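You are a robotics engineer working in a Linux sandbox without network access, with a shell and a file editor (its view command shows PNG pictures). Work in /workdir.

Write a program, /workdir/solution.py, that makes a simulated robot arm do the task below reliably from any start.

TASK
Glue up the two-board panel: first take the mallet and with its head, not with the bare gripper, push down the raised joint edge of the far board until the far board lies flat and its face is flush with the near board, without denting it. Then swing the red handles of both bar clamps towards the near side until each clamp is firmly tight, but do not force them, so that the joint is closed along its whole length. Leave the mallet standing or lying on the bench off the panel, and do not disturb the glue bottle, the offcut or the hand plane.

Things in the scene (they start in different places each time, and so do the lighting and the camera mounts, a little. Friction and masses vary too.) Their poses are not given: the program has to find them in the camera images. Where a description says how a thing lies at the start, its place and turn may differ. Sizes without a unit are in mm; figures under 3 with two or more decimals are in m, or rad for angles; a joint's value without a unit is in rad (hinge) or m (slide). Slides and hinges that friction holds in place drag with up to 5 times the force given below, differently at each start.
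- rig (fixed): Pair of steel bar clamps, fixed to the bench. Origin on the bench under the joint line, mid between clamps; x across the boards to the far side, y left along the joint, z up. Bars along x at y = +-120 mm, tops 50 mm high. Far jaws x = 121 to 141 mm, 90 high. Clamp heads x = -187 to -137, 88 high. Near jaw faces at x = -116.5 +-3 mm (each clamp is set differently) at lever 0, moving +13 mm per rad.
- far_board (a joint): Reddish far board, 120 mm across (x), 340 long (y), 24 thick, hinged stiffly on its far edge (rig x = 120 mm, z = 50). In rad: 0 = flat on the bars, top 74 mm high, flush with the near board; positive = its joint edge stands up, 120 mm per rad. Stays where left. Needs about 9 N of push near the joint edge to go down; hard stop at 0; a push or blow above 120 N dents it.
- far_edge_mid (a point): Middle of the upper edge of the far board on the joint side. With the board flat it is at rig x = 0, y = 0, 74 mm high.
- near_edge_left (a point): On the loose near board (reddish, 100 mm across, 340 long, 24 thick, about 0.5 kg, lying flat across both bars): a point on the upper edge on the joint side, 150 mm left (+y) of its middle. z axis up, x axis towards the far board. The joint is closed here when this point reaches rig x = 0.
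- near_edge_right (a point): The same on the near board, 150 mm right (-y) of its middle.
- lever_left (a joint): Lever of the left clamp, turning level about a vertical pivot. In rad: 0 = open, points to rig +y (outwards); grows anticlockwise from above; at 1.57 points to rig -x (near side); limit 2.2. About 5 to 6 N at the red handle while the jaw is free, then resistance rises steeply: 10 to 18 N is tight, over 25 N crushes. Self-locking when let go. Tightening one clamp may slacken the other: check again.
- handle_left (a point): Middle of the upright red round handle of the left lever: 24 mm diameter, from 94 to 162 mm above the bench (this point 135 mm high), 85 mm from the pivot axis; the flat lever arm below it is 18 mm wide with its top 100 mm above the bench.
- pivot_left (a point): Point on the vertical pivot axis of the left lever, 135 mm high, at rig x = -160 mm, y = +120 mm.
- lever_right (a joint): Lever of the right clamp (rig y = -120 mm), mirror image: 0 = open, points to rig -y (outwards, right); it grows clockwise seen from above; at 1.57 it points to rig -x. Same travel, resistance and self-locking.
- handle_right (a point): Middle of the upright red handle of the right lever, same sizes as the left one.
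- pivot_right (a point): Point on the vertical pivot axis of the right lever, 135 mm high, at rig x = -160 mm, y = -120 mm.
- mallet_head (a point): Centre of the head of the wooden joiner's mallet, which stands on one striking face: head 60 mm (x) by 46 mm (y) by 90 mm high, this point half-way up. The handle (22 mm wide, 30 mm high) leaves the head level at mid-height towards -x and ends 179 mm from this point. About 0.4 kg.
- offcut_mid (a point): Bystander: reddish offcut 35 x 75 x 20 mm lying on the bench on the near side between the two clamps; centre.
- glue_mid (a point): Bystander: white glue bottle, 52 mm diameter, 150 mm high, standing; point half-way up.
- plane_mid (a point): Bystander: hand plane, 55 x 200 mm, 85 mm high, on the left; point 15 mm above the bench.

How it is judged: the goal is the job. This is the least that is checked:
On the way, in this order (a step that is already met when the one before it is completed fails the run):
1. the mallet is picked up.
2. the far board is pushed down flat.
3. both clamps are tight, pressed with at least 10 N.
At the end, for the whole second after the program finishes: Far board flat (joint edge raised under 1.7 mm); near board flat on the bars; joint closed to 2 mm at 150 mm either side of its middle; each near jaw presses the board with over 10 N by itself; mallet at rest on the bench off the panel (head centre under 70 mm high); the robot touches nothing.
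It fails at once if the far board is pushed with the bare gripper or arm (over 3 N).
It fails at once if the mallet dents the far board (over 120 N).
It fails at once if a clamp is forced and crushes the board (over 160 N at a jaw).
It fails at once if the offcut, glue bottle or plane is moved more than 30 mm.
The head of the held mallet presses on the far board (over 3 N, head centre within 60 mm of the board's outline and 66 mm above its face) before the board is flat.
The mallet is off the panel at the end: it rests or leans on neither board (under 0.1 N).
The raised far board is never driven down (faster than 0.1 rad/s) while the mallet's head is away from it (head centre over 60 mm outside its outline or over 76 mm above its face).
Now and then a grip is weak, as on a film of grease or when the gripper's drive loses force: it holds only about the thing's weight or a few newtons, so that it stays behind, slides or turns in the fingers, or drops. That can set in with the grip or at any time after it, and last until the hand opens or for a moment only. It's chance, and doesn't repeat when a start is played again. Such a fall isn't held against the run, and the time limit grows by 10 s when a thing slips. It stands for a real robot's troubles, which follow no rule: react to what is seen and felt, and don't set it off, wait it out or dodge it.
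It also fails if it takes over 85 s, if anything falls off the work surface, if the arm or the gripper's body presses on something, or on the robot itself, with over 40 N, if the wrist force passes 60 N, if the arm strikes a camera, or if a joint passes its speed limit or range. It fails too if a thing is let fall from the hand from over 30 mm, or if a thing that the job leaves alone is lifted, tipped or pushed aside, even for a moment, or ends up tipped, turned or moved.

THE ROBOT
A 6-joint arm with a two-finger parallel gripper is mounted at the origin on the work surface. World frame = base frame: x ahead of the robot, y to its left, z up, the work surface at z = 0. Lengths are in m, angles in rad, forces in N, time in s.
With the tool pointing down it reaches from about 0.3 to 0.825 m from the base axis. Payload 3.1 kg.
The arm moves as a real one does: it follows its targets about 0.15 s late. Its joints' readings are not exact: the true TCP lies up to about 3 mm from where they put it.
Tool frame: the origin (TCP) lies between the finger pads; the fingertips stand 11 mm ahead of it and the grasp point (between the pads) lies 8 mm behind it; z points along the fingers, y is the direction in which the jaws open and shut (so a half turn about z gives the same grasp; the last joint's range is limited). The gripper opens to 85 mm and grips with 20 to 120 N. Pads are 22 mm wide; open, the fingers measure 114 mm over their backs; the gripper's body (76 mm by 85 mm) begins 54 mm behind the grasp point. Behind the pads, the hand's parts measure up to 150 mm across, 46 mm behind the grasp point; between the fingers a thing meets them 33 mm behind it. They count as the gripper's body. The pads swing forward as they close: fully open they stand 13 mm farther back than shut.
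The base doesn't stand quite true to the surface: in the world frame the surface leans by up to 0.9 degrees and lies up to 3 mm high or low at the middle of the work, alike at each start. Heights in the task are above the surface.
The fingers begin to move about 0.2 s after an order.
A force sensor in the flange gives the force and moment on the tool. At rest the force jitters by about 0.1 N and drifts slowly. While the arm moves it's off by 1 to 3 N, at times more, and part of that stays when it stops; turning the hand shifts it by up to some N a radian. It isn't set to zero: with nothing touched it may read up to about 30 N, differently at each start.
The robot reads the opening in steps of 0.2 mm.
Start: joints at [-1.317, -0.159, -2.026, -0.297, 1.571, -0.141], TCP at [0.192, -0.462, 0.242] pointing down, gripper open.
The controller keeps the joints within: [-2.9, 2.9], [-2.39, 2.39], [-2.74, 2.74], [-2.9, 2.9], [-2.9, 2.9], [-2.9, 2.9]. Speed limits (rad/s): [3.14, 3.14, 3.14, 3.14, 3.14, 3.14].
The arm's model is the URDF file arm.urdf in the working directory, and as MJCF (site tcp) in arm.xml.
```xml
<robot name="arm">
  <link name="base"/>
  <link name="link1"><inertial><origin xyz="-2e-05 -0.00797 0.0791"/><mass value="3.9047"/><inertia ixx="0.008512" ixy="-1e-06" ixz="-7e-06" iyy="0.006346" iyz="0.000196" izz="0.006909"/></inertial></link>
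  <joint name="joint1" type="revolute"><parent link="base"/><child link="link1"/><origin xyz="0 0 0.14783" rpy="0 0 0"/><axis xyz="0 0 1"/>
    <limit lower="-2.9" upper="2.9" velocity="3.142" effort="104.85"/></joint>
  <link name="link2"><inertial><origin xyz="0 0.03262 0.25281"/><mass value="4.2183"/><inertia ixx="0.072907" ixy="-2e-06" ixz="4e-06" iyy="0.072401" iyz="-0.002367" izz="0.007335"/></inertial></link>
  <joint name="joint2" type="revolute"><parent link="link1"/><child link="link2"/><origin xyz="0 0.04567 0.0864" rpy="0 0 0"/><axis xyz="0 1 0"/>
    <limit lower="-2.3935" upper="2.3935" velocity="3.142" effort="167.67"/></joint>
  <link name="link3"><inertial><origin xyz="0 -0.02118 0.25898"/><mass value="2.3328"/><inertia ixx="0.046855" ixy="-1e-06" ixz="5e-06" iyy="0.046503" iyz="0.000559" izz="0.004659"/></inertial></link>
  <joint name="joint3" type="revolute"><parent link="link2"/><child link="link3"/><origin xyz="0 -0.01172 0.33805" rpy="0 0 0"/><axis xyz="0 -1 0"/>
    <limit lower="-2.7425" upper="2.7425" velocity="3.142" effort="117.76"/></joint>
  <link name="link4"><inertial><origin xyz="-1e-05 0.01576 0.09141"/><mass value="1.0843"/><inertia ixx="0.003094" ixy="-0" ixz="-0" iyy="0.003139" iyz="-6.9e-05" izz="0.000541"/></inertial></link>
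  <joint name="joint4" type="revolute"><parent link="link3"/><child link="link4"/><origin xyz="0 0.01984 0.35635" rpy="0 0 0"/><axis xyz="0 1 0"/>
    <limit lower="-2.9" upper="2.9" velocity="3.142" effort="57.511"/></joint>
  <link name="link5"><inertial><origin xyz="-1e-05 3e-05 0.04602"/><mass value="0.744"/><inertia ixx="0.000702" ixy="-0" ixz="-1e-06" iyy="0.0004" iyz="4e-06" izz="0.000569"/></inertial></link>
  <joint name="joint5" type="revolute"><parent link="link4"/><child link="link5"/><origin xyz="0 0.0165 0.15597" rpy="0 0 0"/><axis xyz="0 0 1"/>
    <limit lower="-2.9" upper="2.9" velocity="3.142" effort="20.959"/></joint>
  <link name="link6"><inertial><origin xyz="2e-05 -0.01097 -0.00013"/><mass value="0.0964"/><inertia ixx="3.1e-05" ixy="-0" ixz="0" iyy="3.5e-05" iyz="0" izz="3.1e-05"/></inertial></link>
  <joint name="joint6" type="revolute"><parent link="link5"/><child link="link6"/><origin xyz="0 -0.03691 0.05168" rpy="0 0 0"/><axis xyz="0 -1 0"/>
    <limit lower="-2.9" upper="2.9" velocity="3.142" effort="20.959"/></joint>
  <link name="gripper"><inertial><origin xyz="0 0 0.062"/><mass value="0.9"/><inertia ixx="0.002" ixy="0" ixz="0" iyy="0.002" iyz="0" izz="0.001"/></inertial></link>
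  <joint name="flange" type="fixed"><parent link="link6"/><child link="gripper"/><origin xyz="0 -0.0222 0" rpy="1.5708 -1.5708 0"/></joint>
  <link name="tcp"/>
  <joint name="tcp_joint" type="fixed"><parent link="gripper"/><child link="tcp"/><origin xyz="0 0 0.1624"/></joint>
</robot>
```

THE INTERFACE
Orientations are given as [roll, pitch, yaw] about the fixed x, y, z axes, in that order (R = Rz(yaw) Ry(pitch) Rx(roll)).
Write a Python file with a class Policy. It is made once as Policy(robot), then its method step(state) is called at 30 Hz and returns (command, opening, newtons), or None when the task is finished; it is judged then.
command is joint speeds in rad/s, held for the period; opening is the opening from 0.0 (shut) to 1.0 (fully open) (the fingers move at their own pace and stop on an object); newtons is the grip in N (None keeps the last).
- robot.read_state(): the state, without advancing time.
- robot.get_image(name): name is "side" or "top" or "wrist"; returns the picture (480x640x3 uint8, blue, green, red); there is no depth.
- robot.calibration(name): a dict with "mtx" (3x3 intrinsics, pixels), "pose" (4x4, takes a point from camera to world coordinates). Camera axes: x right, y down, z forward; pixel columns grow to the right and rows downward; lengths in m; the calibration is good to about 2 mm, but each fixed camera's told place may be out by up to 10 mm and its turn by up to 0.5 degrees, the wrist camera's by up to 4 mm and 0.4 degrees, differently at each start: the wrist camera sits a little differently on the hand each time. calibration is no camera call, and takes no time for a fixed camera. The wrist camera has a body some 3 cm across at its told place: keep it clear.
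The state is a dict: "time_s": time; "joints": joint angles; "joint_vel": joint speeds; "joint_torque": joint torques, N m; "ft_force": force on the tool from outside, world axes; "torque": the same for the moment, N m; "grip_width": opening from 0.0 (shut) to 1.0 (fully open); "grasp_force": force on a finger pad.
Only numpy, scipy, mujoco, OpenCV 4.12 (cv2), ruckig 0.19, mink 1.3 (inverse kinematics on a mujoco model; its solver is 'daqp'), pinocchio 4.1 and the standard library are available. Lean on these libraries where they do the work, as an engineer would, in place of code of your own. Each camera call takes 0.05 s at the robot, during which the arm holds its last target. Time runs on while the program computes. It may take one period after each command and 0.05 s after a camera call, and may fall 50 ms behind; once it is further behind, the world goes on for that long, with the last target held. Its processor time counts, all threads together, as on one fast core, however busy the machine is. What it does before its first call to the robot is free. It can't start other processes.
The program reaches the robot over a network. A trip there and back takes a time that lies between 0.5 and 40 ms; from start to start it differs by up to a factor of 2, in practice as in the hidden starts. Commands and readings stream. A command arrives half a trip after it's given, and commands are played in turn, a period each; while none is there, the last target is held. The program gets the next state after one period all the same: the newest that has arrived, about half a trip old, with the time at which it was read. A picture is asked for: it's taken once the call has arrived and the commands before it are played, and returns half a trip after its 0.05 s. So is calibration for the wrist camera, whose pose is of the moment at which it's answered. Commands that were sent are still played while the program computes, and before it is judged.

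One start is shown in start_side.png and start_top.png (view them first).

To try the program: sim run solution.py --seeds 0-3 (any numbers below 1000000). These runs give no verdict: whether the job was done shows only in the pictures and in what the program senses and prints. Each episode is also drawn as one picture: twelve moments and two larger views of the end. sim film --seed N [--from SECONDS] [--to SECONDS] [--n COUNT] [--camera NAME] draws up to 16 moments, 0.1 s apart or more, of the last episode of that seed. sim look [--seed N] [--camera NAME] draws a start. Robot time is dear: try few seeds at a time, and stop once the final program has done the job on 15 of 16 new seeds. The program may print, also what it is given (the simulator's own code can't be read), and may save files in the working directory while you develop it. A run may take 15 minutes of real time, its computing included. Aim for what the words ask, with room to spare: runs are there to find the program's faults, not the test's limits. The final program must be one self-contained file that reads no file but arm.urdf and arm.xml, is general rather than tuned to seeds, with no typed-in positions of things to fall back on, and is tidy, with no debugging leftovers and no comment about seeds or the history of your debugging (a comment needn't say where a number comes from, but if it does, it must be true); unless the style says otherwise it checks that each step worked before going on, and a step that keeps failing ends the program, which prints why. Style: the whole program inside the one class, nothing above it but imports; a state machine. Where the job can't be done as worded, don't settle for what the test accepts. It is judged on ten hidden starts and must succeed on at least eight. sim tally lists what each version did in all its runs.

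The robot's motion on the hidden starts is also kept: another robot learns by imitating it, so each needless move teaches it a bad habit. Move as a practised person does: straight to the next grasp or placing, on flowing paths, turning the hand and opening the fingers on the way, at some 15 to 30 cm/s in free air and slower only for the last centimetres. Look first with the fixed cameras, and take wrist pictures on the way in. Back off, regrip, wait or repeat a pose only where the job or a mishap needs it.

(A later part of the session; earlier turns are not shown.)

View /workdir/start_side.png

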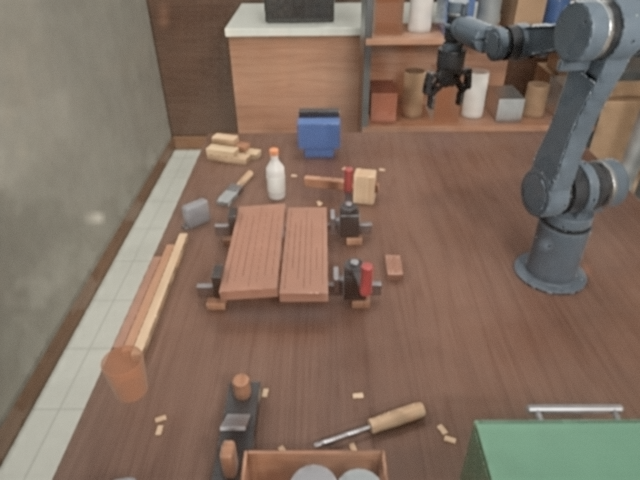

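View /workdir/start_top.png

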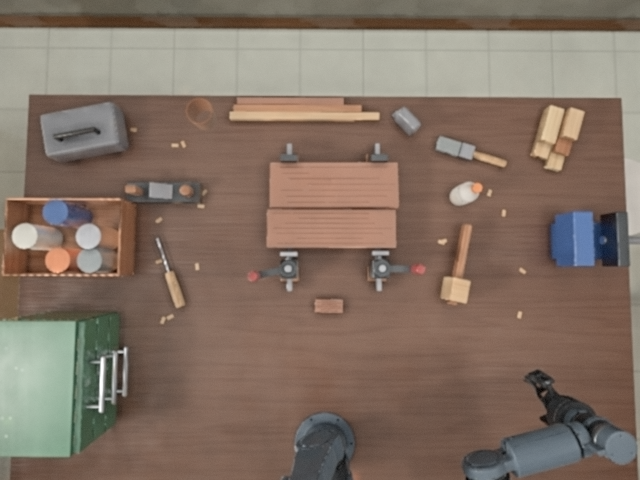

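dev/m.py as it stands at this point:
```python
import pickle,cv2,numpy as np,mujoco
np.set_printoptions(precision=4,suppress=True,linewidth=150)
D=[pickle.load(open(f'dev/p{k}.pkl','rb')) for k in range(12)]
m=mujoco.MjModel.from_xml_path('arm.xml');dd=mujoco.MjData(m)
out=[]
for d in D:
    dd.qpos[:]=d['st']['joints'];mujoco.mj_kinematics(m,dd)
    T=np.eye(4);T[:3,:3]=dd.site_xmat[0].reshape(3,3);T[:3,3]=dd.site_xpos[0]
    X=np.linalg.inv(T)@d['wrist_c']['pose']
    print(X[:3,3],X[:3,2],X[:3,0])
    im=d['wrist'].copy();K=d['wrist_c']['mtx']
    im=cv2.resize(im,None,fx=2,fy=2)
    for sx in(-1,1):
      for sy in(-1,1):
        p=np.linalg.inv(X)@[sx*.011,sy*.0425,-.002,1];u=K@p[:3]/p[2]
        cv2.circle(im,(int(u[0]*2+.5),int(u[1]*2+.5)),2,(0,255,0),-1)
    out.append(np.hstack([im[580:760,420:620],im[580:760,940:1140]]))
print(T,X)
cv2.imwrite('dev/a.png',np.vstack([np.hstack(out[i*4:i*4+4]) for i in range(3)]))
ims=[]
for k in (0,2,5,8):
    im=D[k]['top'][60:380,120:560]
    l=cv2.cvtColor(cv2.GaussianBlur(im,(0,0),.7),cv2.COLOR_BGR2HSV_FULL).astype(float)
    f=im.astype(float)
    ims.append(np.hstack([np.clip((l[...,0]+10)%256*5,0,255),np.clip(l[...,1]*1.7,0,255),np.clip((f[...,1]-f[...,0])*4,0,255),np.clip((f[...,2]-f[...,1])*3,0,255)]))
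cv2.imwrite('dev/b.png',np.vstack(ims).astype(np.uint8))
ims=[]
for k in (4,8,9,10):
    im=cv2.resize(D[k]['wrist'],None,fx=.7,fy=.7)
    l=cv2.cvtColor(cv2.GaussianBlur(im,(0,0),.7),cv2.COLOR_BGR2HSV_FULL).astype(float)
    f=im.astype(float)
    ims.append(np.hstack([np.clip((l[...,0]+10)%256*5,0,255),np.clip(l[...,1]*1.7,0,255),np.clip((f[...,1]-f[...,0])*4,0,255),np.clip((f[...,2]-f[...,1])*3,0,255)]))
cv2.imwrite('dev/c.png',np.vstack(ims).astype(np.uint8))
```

```bash
cd /workdir; cat > dev/vis.py <<'E'
import itertools
import cv2
import numpy as np
from scipy.spatial.transform import Rotation

class V:
    PIVOT = np.array([-0.160, 0.120])
    LEVER = 0.085
    CAP_Z = 0.108
    HEAD = np.array([0.030, 0.023, 0.045])
    YELLOW = (-1.0, 1.4, -0.4)
    RED = (1.0, -2.0, 1.0)
    BOARD = (-0.5, -0.3, 0.8)

    @staticmethod
    def _box(low, high):
        return np.array(list(itertools.product(*zip(low, high))))

    @staticmethod
    def _cylinder(xy, radius, low, high):
        a = np.linspace(0, 2 * np.pi, 16, endpoint=False)
        ring = xy + radius * np.c_[np.cos(a), np.sin(a)]
        return np.vstack([np.c_[ring, np.full(16, z)] for z in (low, high)])

    @staticmethod
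    def _unit(a):
        return np.array([np.cos(a), np.sin(a)])

    @staticmethod
    def _project(view, points):
        local = (points - view['pose'][:3, 3]) @ view['pose'][:3, :3] @ view['mtx'].T
        return local[..., :2] / local[..., 2:]

    @staticmethod
    def _on_plane(view, pixels, z):
        pixels = np.atleast_2d(pixels)
        rays = np.c_[pixels, np.ones(len(pixels))] @ np.linalg.inv(view['mtx']).T @ view['pose'][:3, :3].T
        eye = view['pose'][:3, 3]
        return (eye + rays * (z - eye[2]) / rays[:, 2:])[:, :2]

    @staticmethod
    def _channel(view, weights):
        if weights not in view:
            mixed = cv2.transform(view['image'].astype(np.float32), np.array([weights], np.float32))
            view[weights] = cv2.GaussianBlur(mixed, (5, 5), 0.8)
        return view[weights]

    @staticmethod
    def _sample(image, pixels):
        return cv2.remap(image, pixels.astype(np.float32), None, cv2.INTER_LINEAR, borderMode=cv2.BORDER_REPLICATE)

    def _outline(self, view, parts):
        """Points along the silhouette of convex parts, as blends of their vertices, with outward normals."""
        pixels = self._project(view, np.vstack(parts))
        starts = np.cumsum([0] + [len(p) for p in parts])
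        hulls = [a + cv2.convexHull(pixels[a:b].astype(np.float32), returnPoints=False).ravel()
                 for a, b in zip(starts, starts[1:])]
        first = np.concatenate(hulls)
        second = np.concatenate([np.roll(h, -1) for h in hulls])
        owner = np.repeat(np.arange(len(hulls)), [len(h) for h in hulls])
        along = pixels[second] - pixels[first]
        length = np.linalg.norm(along, axis=1) + 1e-6
        normal = np.c_[along[:, 1], -along[:, 0]] / length[:, None]
        count = np.maximum(1, np.round(120 * length / length.sum())).astype(int)
        edge = np.repeat(np.arange(len(first)), count)
        share = np.concatenate([(np.arange(n) + 0.5) / n for n in count])[:, None]
        spots = pixels[first[edge]] + share * along[edge]
        beyond = spots @ normal.T - np.sum(pixels[first] * normal, axis=1)
        keep = np.all((spots > 3) & (spots < (636, 476)), axis=1)
        for k in range(len(hulls)):
            keep &= (owner[edge] == k) | (beyond[:, owner == k].max(axis=1) > 1.5)
        edge = edge[keep]
        return first[edge], second[edge], share[keep], normal[edge]

    def _fit(self, views, colour, model, guess, spread, reaches):
        """Fit model(parameters) -> convex parts to the colour edges; returns parameters and the share of outline found."""
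        guess, spread = np.array(guess, float), np.array(spread, float)
        x, found = guess.copy(), 0.0
        for reach in reaches:
            parts = model(x)
            vertices = np.array([np.vstack(parts)] + [np.vstack(model(x + 1e-4 * e)) for e in np.eye(len(x))])
            rows, errors, weights = [], [], []
            for view in views:
                first, second, share, normal = self._outline(view, parts)
                if len(first) < 10:
                    continue
                pixels = self._project(view, vertices)
                spots = pixels[:, first] * (1 - share) + pixels[:, second] * share
                scale = view['mtx'][0, 0] / np.linalg.norm(vertices[0].mean(axis=0) - view['pose'][:3, 3])
                span = max(3, int(reach * scale))
                steps = np.arange(-span - 2, span + 3)
                profile = self._sample(self._channel(view, colour), spots[0][:, None] + steps[:, None] * normal[:, None])
                drop = profile[:, :-2] - profile[:, 2:]
                best = 1 + np.argmax(drop[:, 1:-1] * np.exp(-0.5 * (steps[2:-2] / span) ** 2), axis=1)
                before, peak, after = (drop[np.arange(len(best)), best + k] for k in (-1, 0, 1))
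                shift = np.clip(0.5 * (after - before) / np.maximum(2 * peak - before - after, 1e-3), -1, 1)
                rows.append(np.sum((spots[1:] - spots[0]) * normal, axis=2).T / 1e-4)
                errors.append(steps[1 + best] + shift)
                weights.append(np.c_[np.clip(peak / 6.0, 0, 1) ** 2, np.full(len(peak), max(0.7, 0.25 * span))])
            if not rows:
                return x, 0.0
            rows, errors, (strength, tolerance) = np.vstack(rows), np.concatenate(errors), np.vstack(weights).T
            step = np.zeros(len(x))
            for loosen in (3.0, 1.5, 1.0, 1.0):
                w = strength / (1 + ((errors - rows @ step) / (loosen * tolerance)) ** 2) ** 2 / (2 * tolerance) ** 2
                step = np.linalg.solve(rows.T * w @ rows + np.diag(spread ** -2), rows.T * w @ errors + (guess - x) / spread ** 2)
            x = x + step
            found = np.mean((strength > 0.4) & (np.abs(errors - rows @ step) < 1.5 * tolerance))
        return x, found

    def _blobs(self, mask, least):
        _, _, stats, centres = cv2.connectedComponentsWithStats(mask.astype(np.uint8))
        return centres[1:][stats[1:, cv2.CC_STAT_AREA] >= least]

    def _fit_handle(self, view, guess, reaches):
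        return self._fit([view], self.RED, lambda p: [self._cylinder(p, 0.012, 0.100, 0.161)], guess, (0.02, 0.02), reaches)

    def _find_rig(self, top):
        handles = self._on_plane(top, self._blobs(self._channel(top, self.RED) > 55, 20), 0.150)
        blue = top['image'][..., 0].astype(np.float32)
        spot = cv2.GaussianBlur(blue, (0, 0), 1.5) - cv2.GaussianBlur(blue, (0, 0), 4.0)
        grey = cv2.blur(self._channel(top, (-1.0, 0.0, 1.0)), (9, 9)) < 18
        peaks = np.argwhere((spot == cv2.dilate(spot, np.ones((5, 5)))) & (spot > 12) & grey)[:, ::-1]
        caps = self._on_plane(top, peaks, self.CAP_Z)
        clamps = [(cap, h) for cap in caps for h in handles if abs(np.linalg.norm(cap - h) - self.LEVER) < 0.008]
        best, choice = 0.0, None
        for left, right in itertools.permutations(clamps, 2):
            across = left[0] - right[0]
            if across[1] <= 0 or abs(np.linalg.norm(across) - 2 * self.PIVOT[1]) > 0.012:
                continue
            rings = [self._project(top, self._cylinder(c[0], 0.015, self.CAP_Z, self.CAP_Z)) for c in (left, right)]
            centres = self._project(top, np.c_[[left[0], right[0]], [self.CAP_Z] * 2])
            score = np.min(self._sample(blue, centres[None])[0] - np.percentile(self._sample(blue, np.array(rings)), 90, axis=1))
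            if score > best:
                best, choice = score, (left, right)
        if choice is None:
            return None
        pivots, grips = [], []
        for cap, handle in choice:
            pivots.append(self._fit([top], (1.0, 0.0, 0.0), lambda p: [self._cylinder(p, 0.009, self.CAP_Z, self.CAP_Z)], cap, (0.01, 0.01), (0.004, 0.002))[0])
            grips.append(self._fit_handle(top, handle, (0.008, 0.004, 0.002))[0])
        return np.array(pivots), np.array(grips), best

    def _mallet_parts(self, centre, turn):
        return [self._box(-self.HEAD, self.HEAD) @ turn.T + centre,
                self._box((-0.179, -0.011, -0.015), (-0.030, 0.011, 0.015)) @ turn.T + centre]

    def _fit_mallet(self, views, centre, turn, spread, reaches):
        def model(p):
            return self._mallet_parts(p[:3], cv2.Rodrigues(p[3:])[0] @ turn)
        p, found = self._fit(views, self.YELLOW, model, np.r_[centre, 0, 0, 0], spread, reaches)
        return p[:3], cv2.Rodrigues(p[3:])[0] @ turn, found

    def _mallet_guesses(self, top, z):
        yellow = self._channel(top, self.YELLOW)
        level = np.median(yellow[120:360, 160:480])
        thick = cv2.erode(cv2.blur(yellow, (3, 3)), cv2.getStructuringElement(cv2.MORPH_ELLIPSE, (13, 13)))
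        guesses = []
        for head in self._on_plane(top, self._blobs(thick > level + 17, 3), z):
            yaws = np.linspace(-np.pi, np.pi, 120, endpoint=False)
            back = -self._unit(yaws).T[:, None]
            side = back[..., ::-1] * (1, -1)
            spine = head + back * np.linspace(0.055, 0.165, 12)[:, None]
            mid, left, right = (self._sample(yellow, self._project(top, np.dstack([spine + k * side, np.full(spine.shape[:2], z)]))) for k in (0, 0.024, -0.024))
            ridge = np.percentile(mid - np.maximum(left, right), 35, axis=1)
            guesses.append((ridge.max(), head, yaws[ridge.argmax()]))
        return sorted(guesses, key=lambda g: -g[0])

    def _boards(self, p):
        """Far and near board for rig x, y, yaw, lean, the far board's angle and the near board's x, y, yaw in the rig."""
        far = self._box((-0.120, -0.170, 0.0), (0.0, 0.170, 0.024)) @ cv2.Rodrigues(np.array([0, p[4], 0]))[0].T + (0.120, 0, 0)
        near = self._box((-0.100, -0.170, 0.0), (0.0, 0.170, 0.024)) @ cv2.Rodrigues(np.array([0, 0, p[7]]))[0].T + (p[5], p[6], 0)
        turn = cv2.Rodrigues(np.array([0, 0, p[2]]))[0] @ cv2.Rodrigues(np.array([p[9], p[3], 0]))[0]
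        return [b @ turn.T + (p[0], p[1], 0.050+p[8]) for b in (far, near)]
E
cat > dev/m.py <<'E'
import pickle,cv2,numpy as np,sys,time
sys.path.insert(0,'dev')
from vis import *
np.set_printoptions(precision=4,suppress=True,linewidth=170)
D=[pickle.load(open(f'dev/p{k}.pkl','rb')) for k in range(12)]
v=V();out=[];out2=[]
def draw(view,parts,im,f):
    a,b,s,n=v._outline(view,parts);px=v._project(view,np.vstack(parts))
    for p in px[a]*(1-s)+px[b]*s: cv2.circle(im,(int((p[0]+.5)*f),int((p[1]+.5)*f)),1,(0,255,0),-1)
for k,d in enumerate(D):
    top,side,wr=[dict(image=d[n],**d[n+'_c']) for n in('top','side','wrist')]
    t=time.process_time()
    piv,gr,sc=v._find_rig(top);t1=time.process_time()
    ac=piv[0]-piv[1];yaw=np.arctan2(-ac[0],ac[1]);org=piv.mean(0)+.16*v._unit(yaw)
    g=v._mallet_guesses(top,.05)
    c,R,f=v._fit_mallet([top],np.r_[g[0][1],.045],Rotation.from_euler('z',g[0][2]).as_matrix(),(.02,.02,1e-4,1e-4,1e-4,.2),(.012,.008,.004))
    t2=time.process_time()
    p,fb=v._fit([side],v.BOARD,v._boards,[*org,yaw,0,.1,-.007,0,0,0,0],[.015,.015,.015,.015,.05,.004,.006,.015,.01,.015],(.02,.012,.006,.003,.003))
    t3=time.process_time()
    print(k,'rig',org,round(yaw,3),'sep',np.linalg.norm(ac).round(4),np.linalg.norm(piv-gr,axis=1),int(sc),'mal',[int(x[0]) for x in g],c,round(np.arctan2(-R[1,0],-R[0,0]),2),round(f,2),'d',np.linalg.norm(c[:2]-gr[1]).round(3),'t',np.diff([t,t1,t2,t3]))
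    print('    ',p,round(fb,2))
    cw,Rw,fw=v._fit_mallet([wr],c,R,(.02,.02,.003,1e-4,1e-4,.05),(.02,.01,.004,.002)); print('    wrist',cw-c,fw)
    im=cv2.resize(top['image'],None,fx=2,fy=2);draw(top,v._mallet_parts(c,R),im,2)
    for q in gr: draw(top,[v._cylinder(q,.012,.1,.161)],im,2)
    for q in piv: draw(top,[v._cylinder(q,.009,.108,.108)],im,2)
    out.append(im[380:720,360:1100])
    im=cv2.resize(side['image'],None,fx=3,fy=3);draw(side,v._boards(p),im,3);out2.append(im[560:1120,580:1080])
cv2.imwrite('dev/a.png',np.vstack([np.hstack(out[i*3:i*3+3]) for i in range(4)]))
cv2.imwrite('dev/b.png',np.vstack([np.hstack(out2[i*4:i*4+4]) for i in range(3)]))
E
python3 dev/m.py
```

View /workdir/dev/a.png

View /workdir/dev/b.png

```text
0 rig [0.632  0.0367] -0.132 sep 0.2405 [0.0836 0.0833] 98 mal [2, 1, 0, 0] [0.5013 0.7216 0.045 ] 1.32 0.2 d 0.864 t [0.0633 0.0306 0.0167]
     [ 0.6243  0.0383 -0.126   0.0021  0.0897 -0.0027  0.0035  0.002  -0.0099 -0.0071] 0.9
    wrist [0. 0. 0.] 0.0
1 rig [0.6109 0.0706] 0.011 sep 0.2412 [0.0836 0.0849] 97 mal [13, 2, 0, 0] [ 0.5152 -0.3557  0.045 ] 1.49 0.96 d 0.229 t [0.011  0.0067 0.0044]
     [ 0.6165  0.0741  0.0133  0.0002  0.0889 -0.008  -0.0018  0.0018 -0.0094 -0.0084] 0.78
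    wrist [0. 0. 0.] 0.0
2 rig [0.6028 0.0815] -0.121 sep 0.239 [0.0835 0.0825] 81 mal [8, 0, 0] [ 0.3996 -0.2556  0.045 ] -0.2 0.44 d 0.157 t [0.0111 0.006  0.0043]
     [ 0.6066  0.0732 -0.1216 -0.0004  0.0749 -0.0033  0.0014 -0.0022  0.0001 -0.0073] 0.91
    wrist [ 0.0066 -0.0074 -0.0002] 0.3684210526315789
3 rig [0.6267 0.0713] 0.022 sep 0.2408 [0.0834 0.0836] 88 mal [9, 2, 1, 0, 0] [ 0.4485 -0.3787  0.045 ] -1.19 0.61 d 0.244 t [0.0107 0.0064 0.0043]
     [ 0.6299  0.0748  0.017   0.0003  0.0808 -0.0114 -0.0032 -0.005  -0.0006 -0.0199] 0.88
    wrist [0.0005 0.0171 0.0001] 0.24324324324324326
4 rig [ 0.6545 -0.0166] -0.067 sep 0.2384 [0.0833 0.0834] 93 mal [8, 1, 0, 0, 0] [ 0.304  -0.3152  0.045 ] -1.23 0.41 d 0.193 t [0.0109 0.0063 0.0042]
     [ 0.6628 -0.016  -0.0591  0.0029  0.0835 -0.0027 -0.0012 -0.0006 -0.0073 -0.0048] 0.87
    wrist [ 0.0044 -0.0043  0.0001] 0.38235294117647056
5 rig [0.6303 0.1331] 0.077 sep 0.2387 [0.0829 0.0823] 98 mal [10, 2, 0, 0] [ 0.422  -0.5302  0.045 ] 0.54 0.7 d 0.453 t [0.0108 0.0062 0.0043]
     [ 0.6326  0.1336  0.0842  0.0017  0.086  -0.0096 -0.0021  0.0052 -0.0044 -0.0064] 0.89
    wrist [ 0.0024 -0.0023 -0.0001] 0.7
6 rig [0.617  0.0968] 0.08 sep 0.2401 [0.083  0.0823] 104 mal [11, 6, 0, 0, 0] [ 0.4991 -0.307   0.045 ] 1.4 0.83 d 0.193 t [0.0103 0.0062 0.0044]
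     [ 0.623   0.0993  0.0738 -0.0035  0.0739 -0.0094  0.0024 -0.006  -0.0049 -0.0173] 0.97
    wrist [-0.0017  0.0003 -0.    ] 0.5454545454545454
7 rig [0.6243 0.1025] -0.067 sep 0.2395 [0.0835 0.0828] 92 mal [9, 0, 0, 0, 0, 0, 0] [ 0.4554 -0.3132  0.045 ] -0.8 0.54 d 0.229 t [0.0108 0.0071 0.0044]
     [ 0.6305  0.1108 -0.0663 -0.0028  0.0942 -0.0086  0.0022  0.0015 -0.0032 -0.0085] 0.63
    wrist [-0.0021  0.0115  0.0002] 0.36363636363636365
8 rig [ 0.6248 -0.0496] -0.116 sep 0.2414 [0.0841 0.0845] 123 mal [10, 1, 1, 0, 0] [ 0.3945 -0.4093  0.045 ] 1.54 0.85 d 0.18 t [0.0109 0.0065 0.0043]
     [ 0.621  -0.0549 -0.1106  0.0023  0.0732 -0.0044 -0.0025  0.0031  0.0038 -0.0141] 0.82
    wrist [ 0.0017  0.0122 -0.0018] 0.40404040404040403
9 rig [ 0.6338 -0.0506] 0.068 sep 0.2405 [0.0834 0.0842] 109 mal [11, 5, 0, 0, 0] [ 0.3412 -0.2567  0.045 ] -1.09 0.77 d 0.136 t [0.0111 0.0066 0.0043]
     [ 0.6284 -0.0448  0.0761 -0.0023  0.1011 -0.0068  0.0034  0.0044 -0.0151 -0.0039] 0.78
    wrist [-0.013  -0.0036 -0.0005] 0.30392156862745096
10 rig [ 0.6584 -0.0025] -0.097 sep 0.2397 [0.0823 0.0835] 86 mal [11, 4, 0, 0] [ 0.366  -0.2935  0.045 ] -0.58 0.84 d 0.147 t [0.0108 0.0064 0.0043]
     [ 0.6597  0.0057 -0.0894  0.0068  0.0774 -0.0053 -0.0044  0.0007 -0.0063 -0.006 ] 0.82
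    wrist [ 0.0005  0.0038 -0.0008] 0.5416666666666666
11 rig [ 0.6329 -0.0233] -0.011 sep 0.2405 [0.0836 0.0836] 99 mal [13, 1, 1, 0, 0] [ 0.4531 -0.3433  0.045 ] 0.49 0.93 d 0.12 t [0.0108 0.0065 0.0043]
     [ 0.6557 -0.0266 -0.0053  0.0005  0.0765 -0.0078 -0.0062  0.0022  0.0008 -0.006 ] 0.73
    wrist [0.004  0.0078 0.0001] 0.2
```

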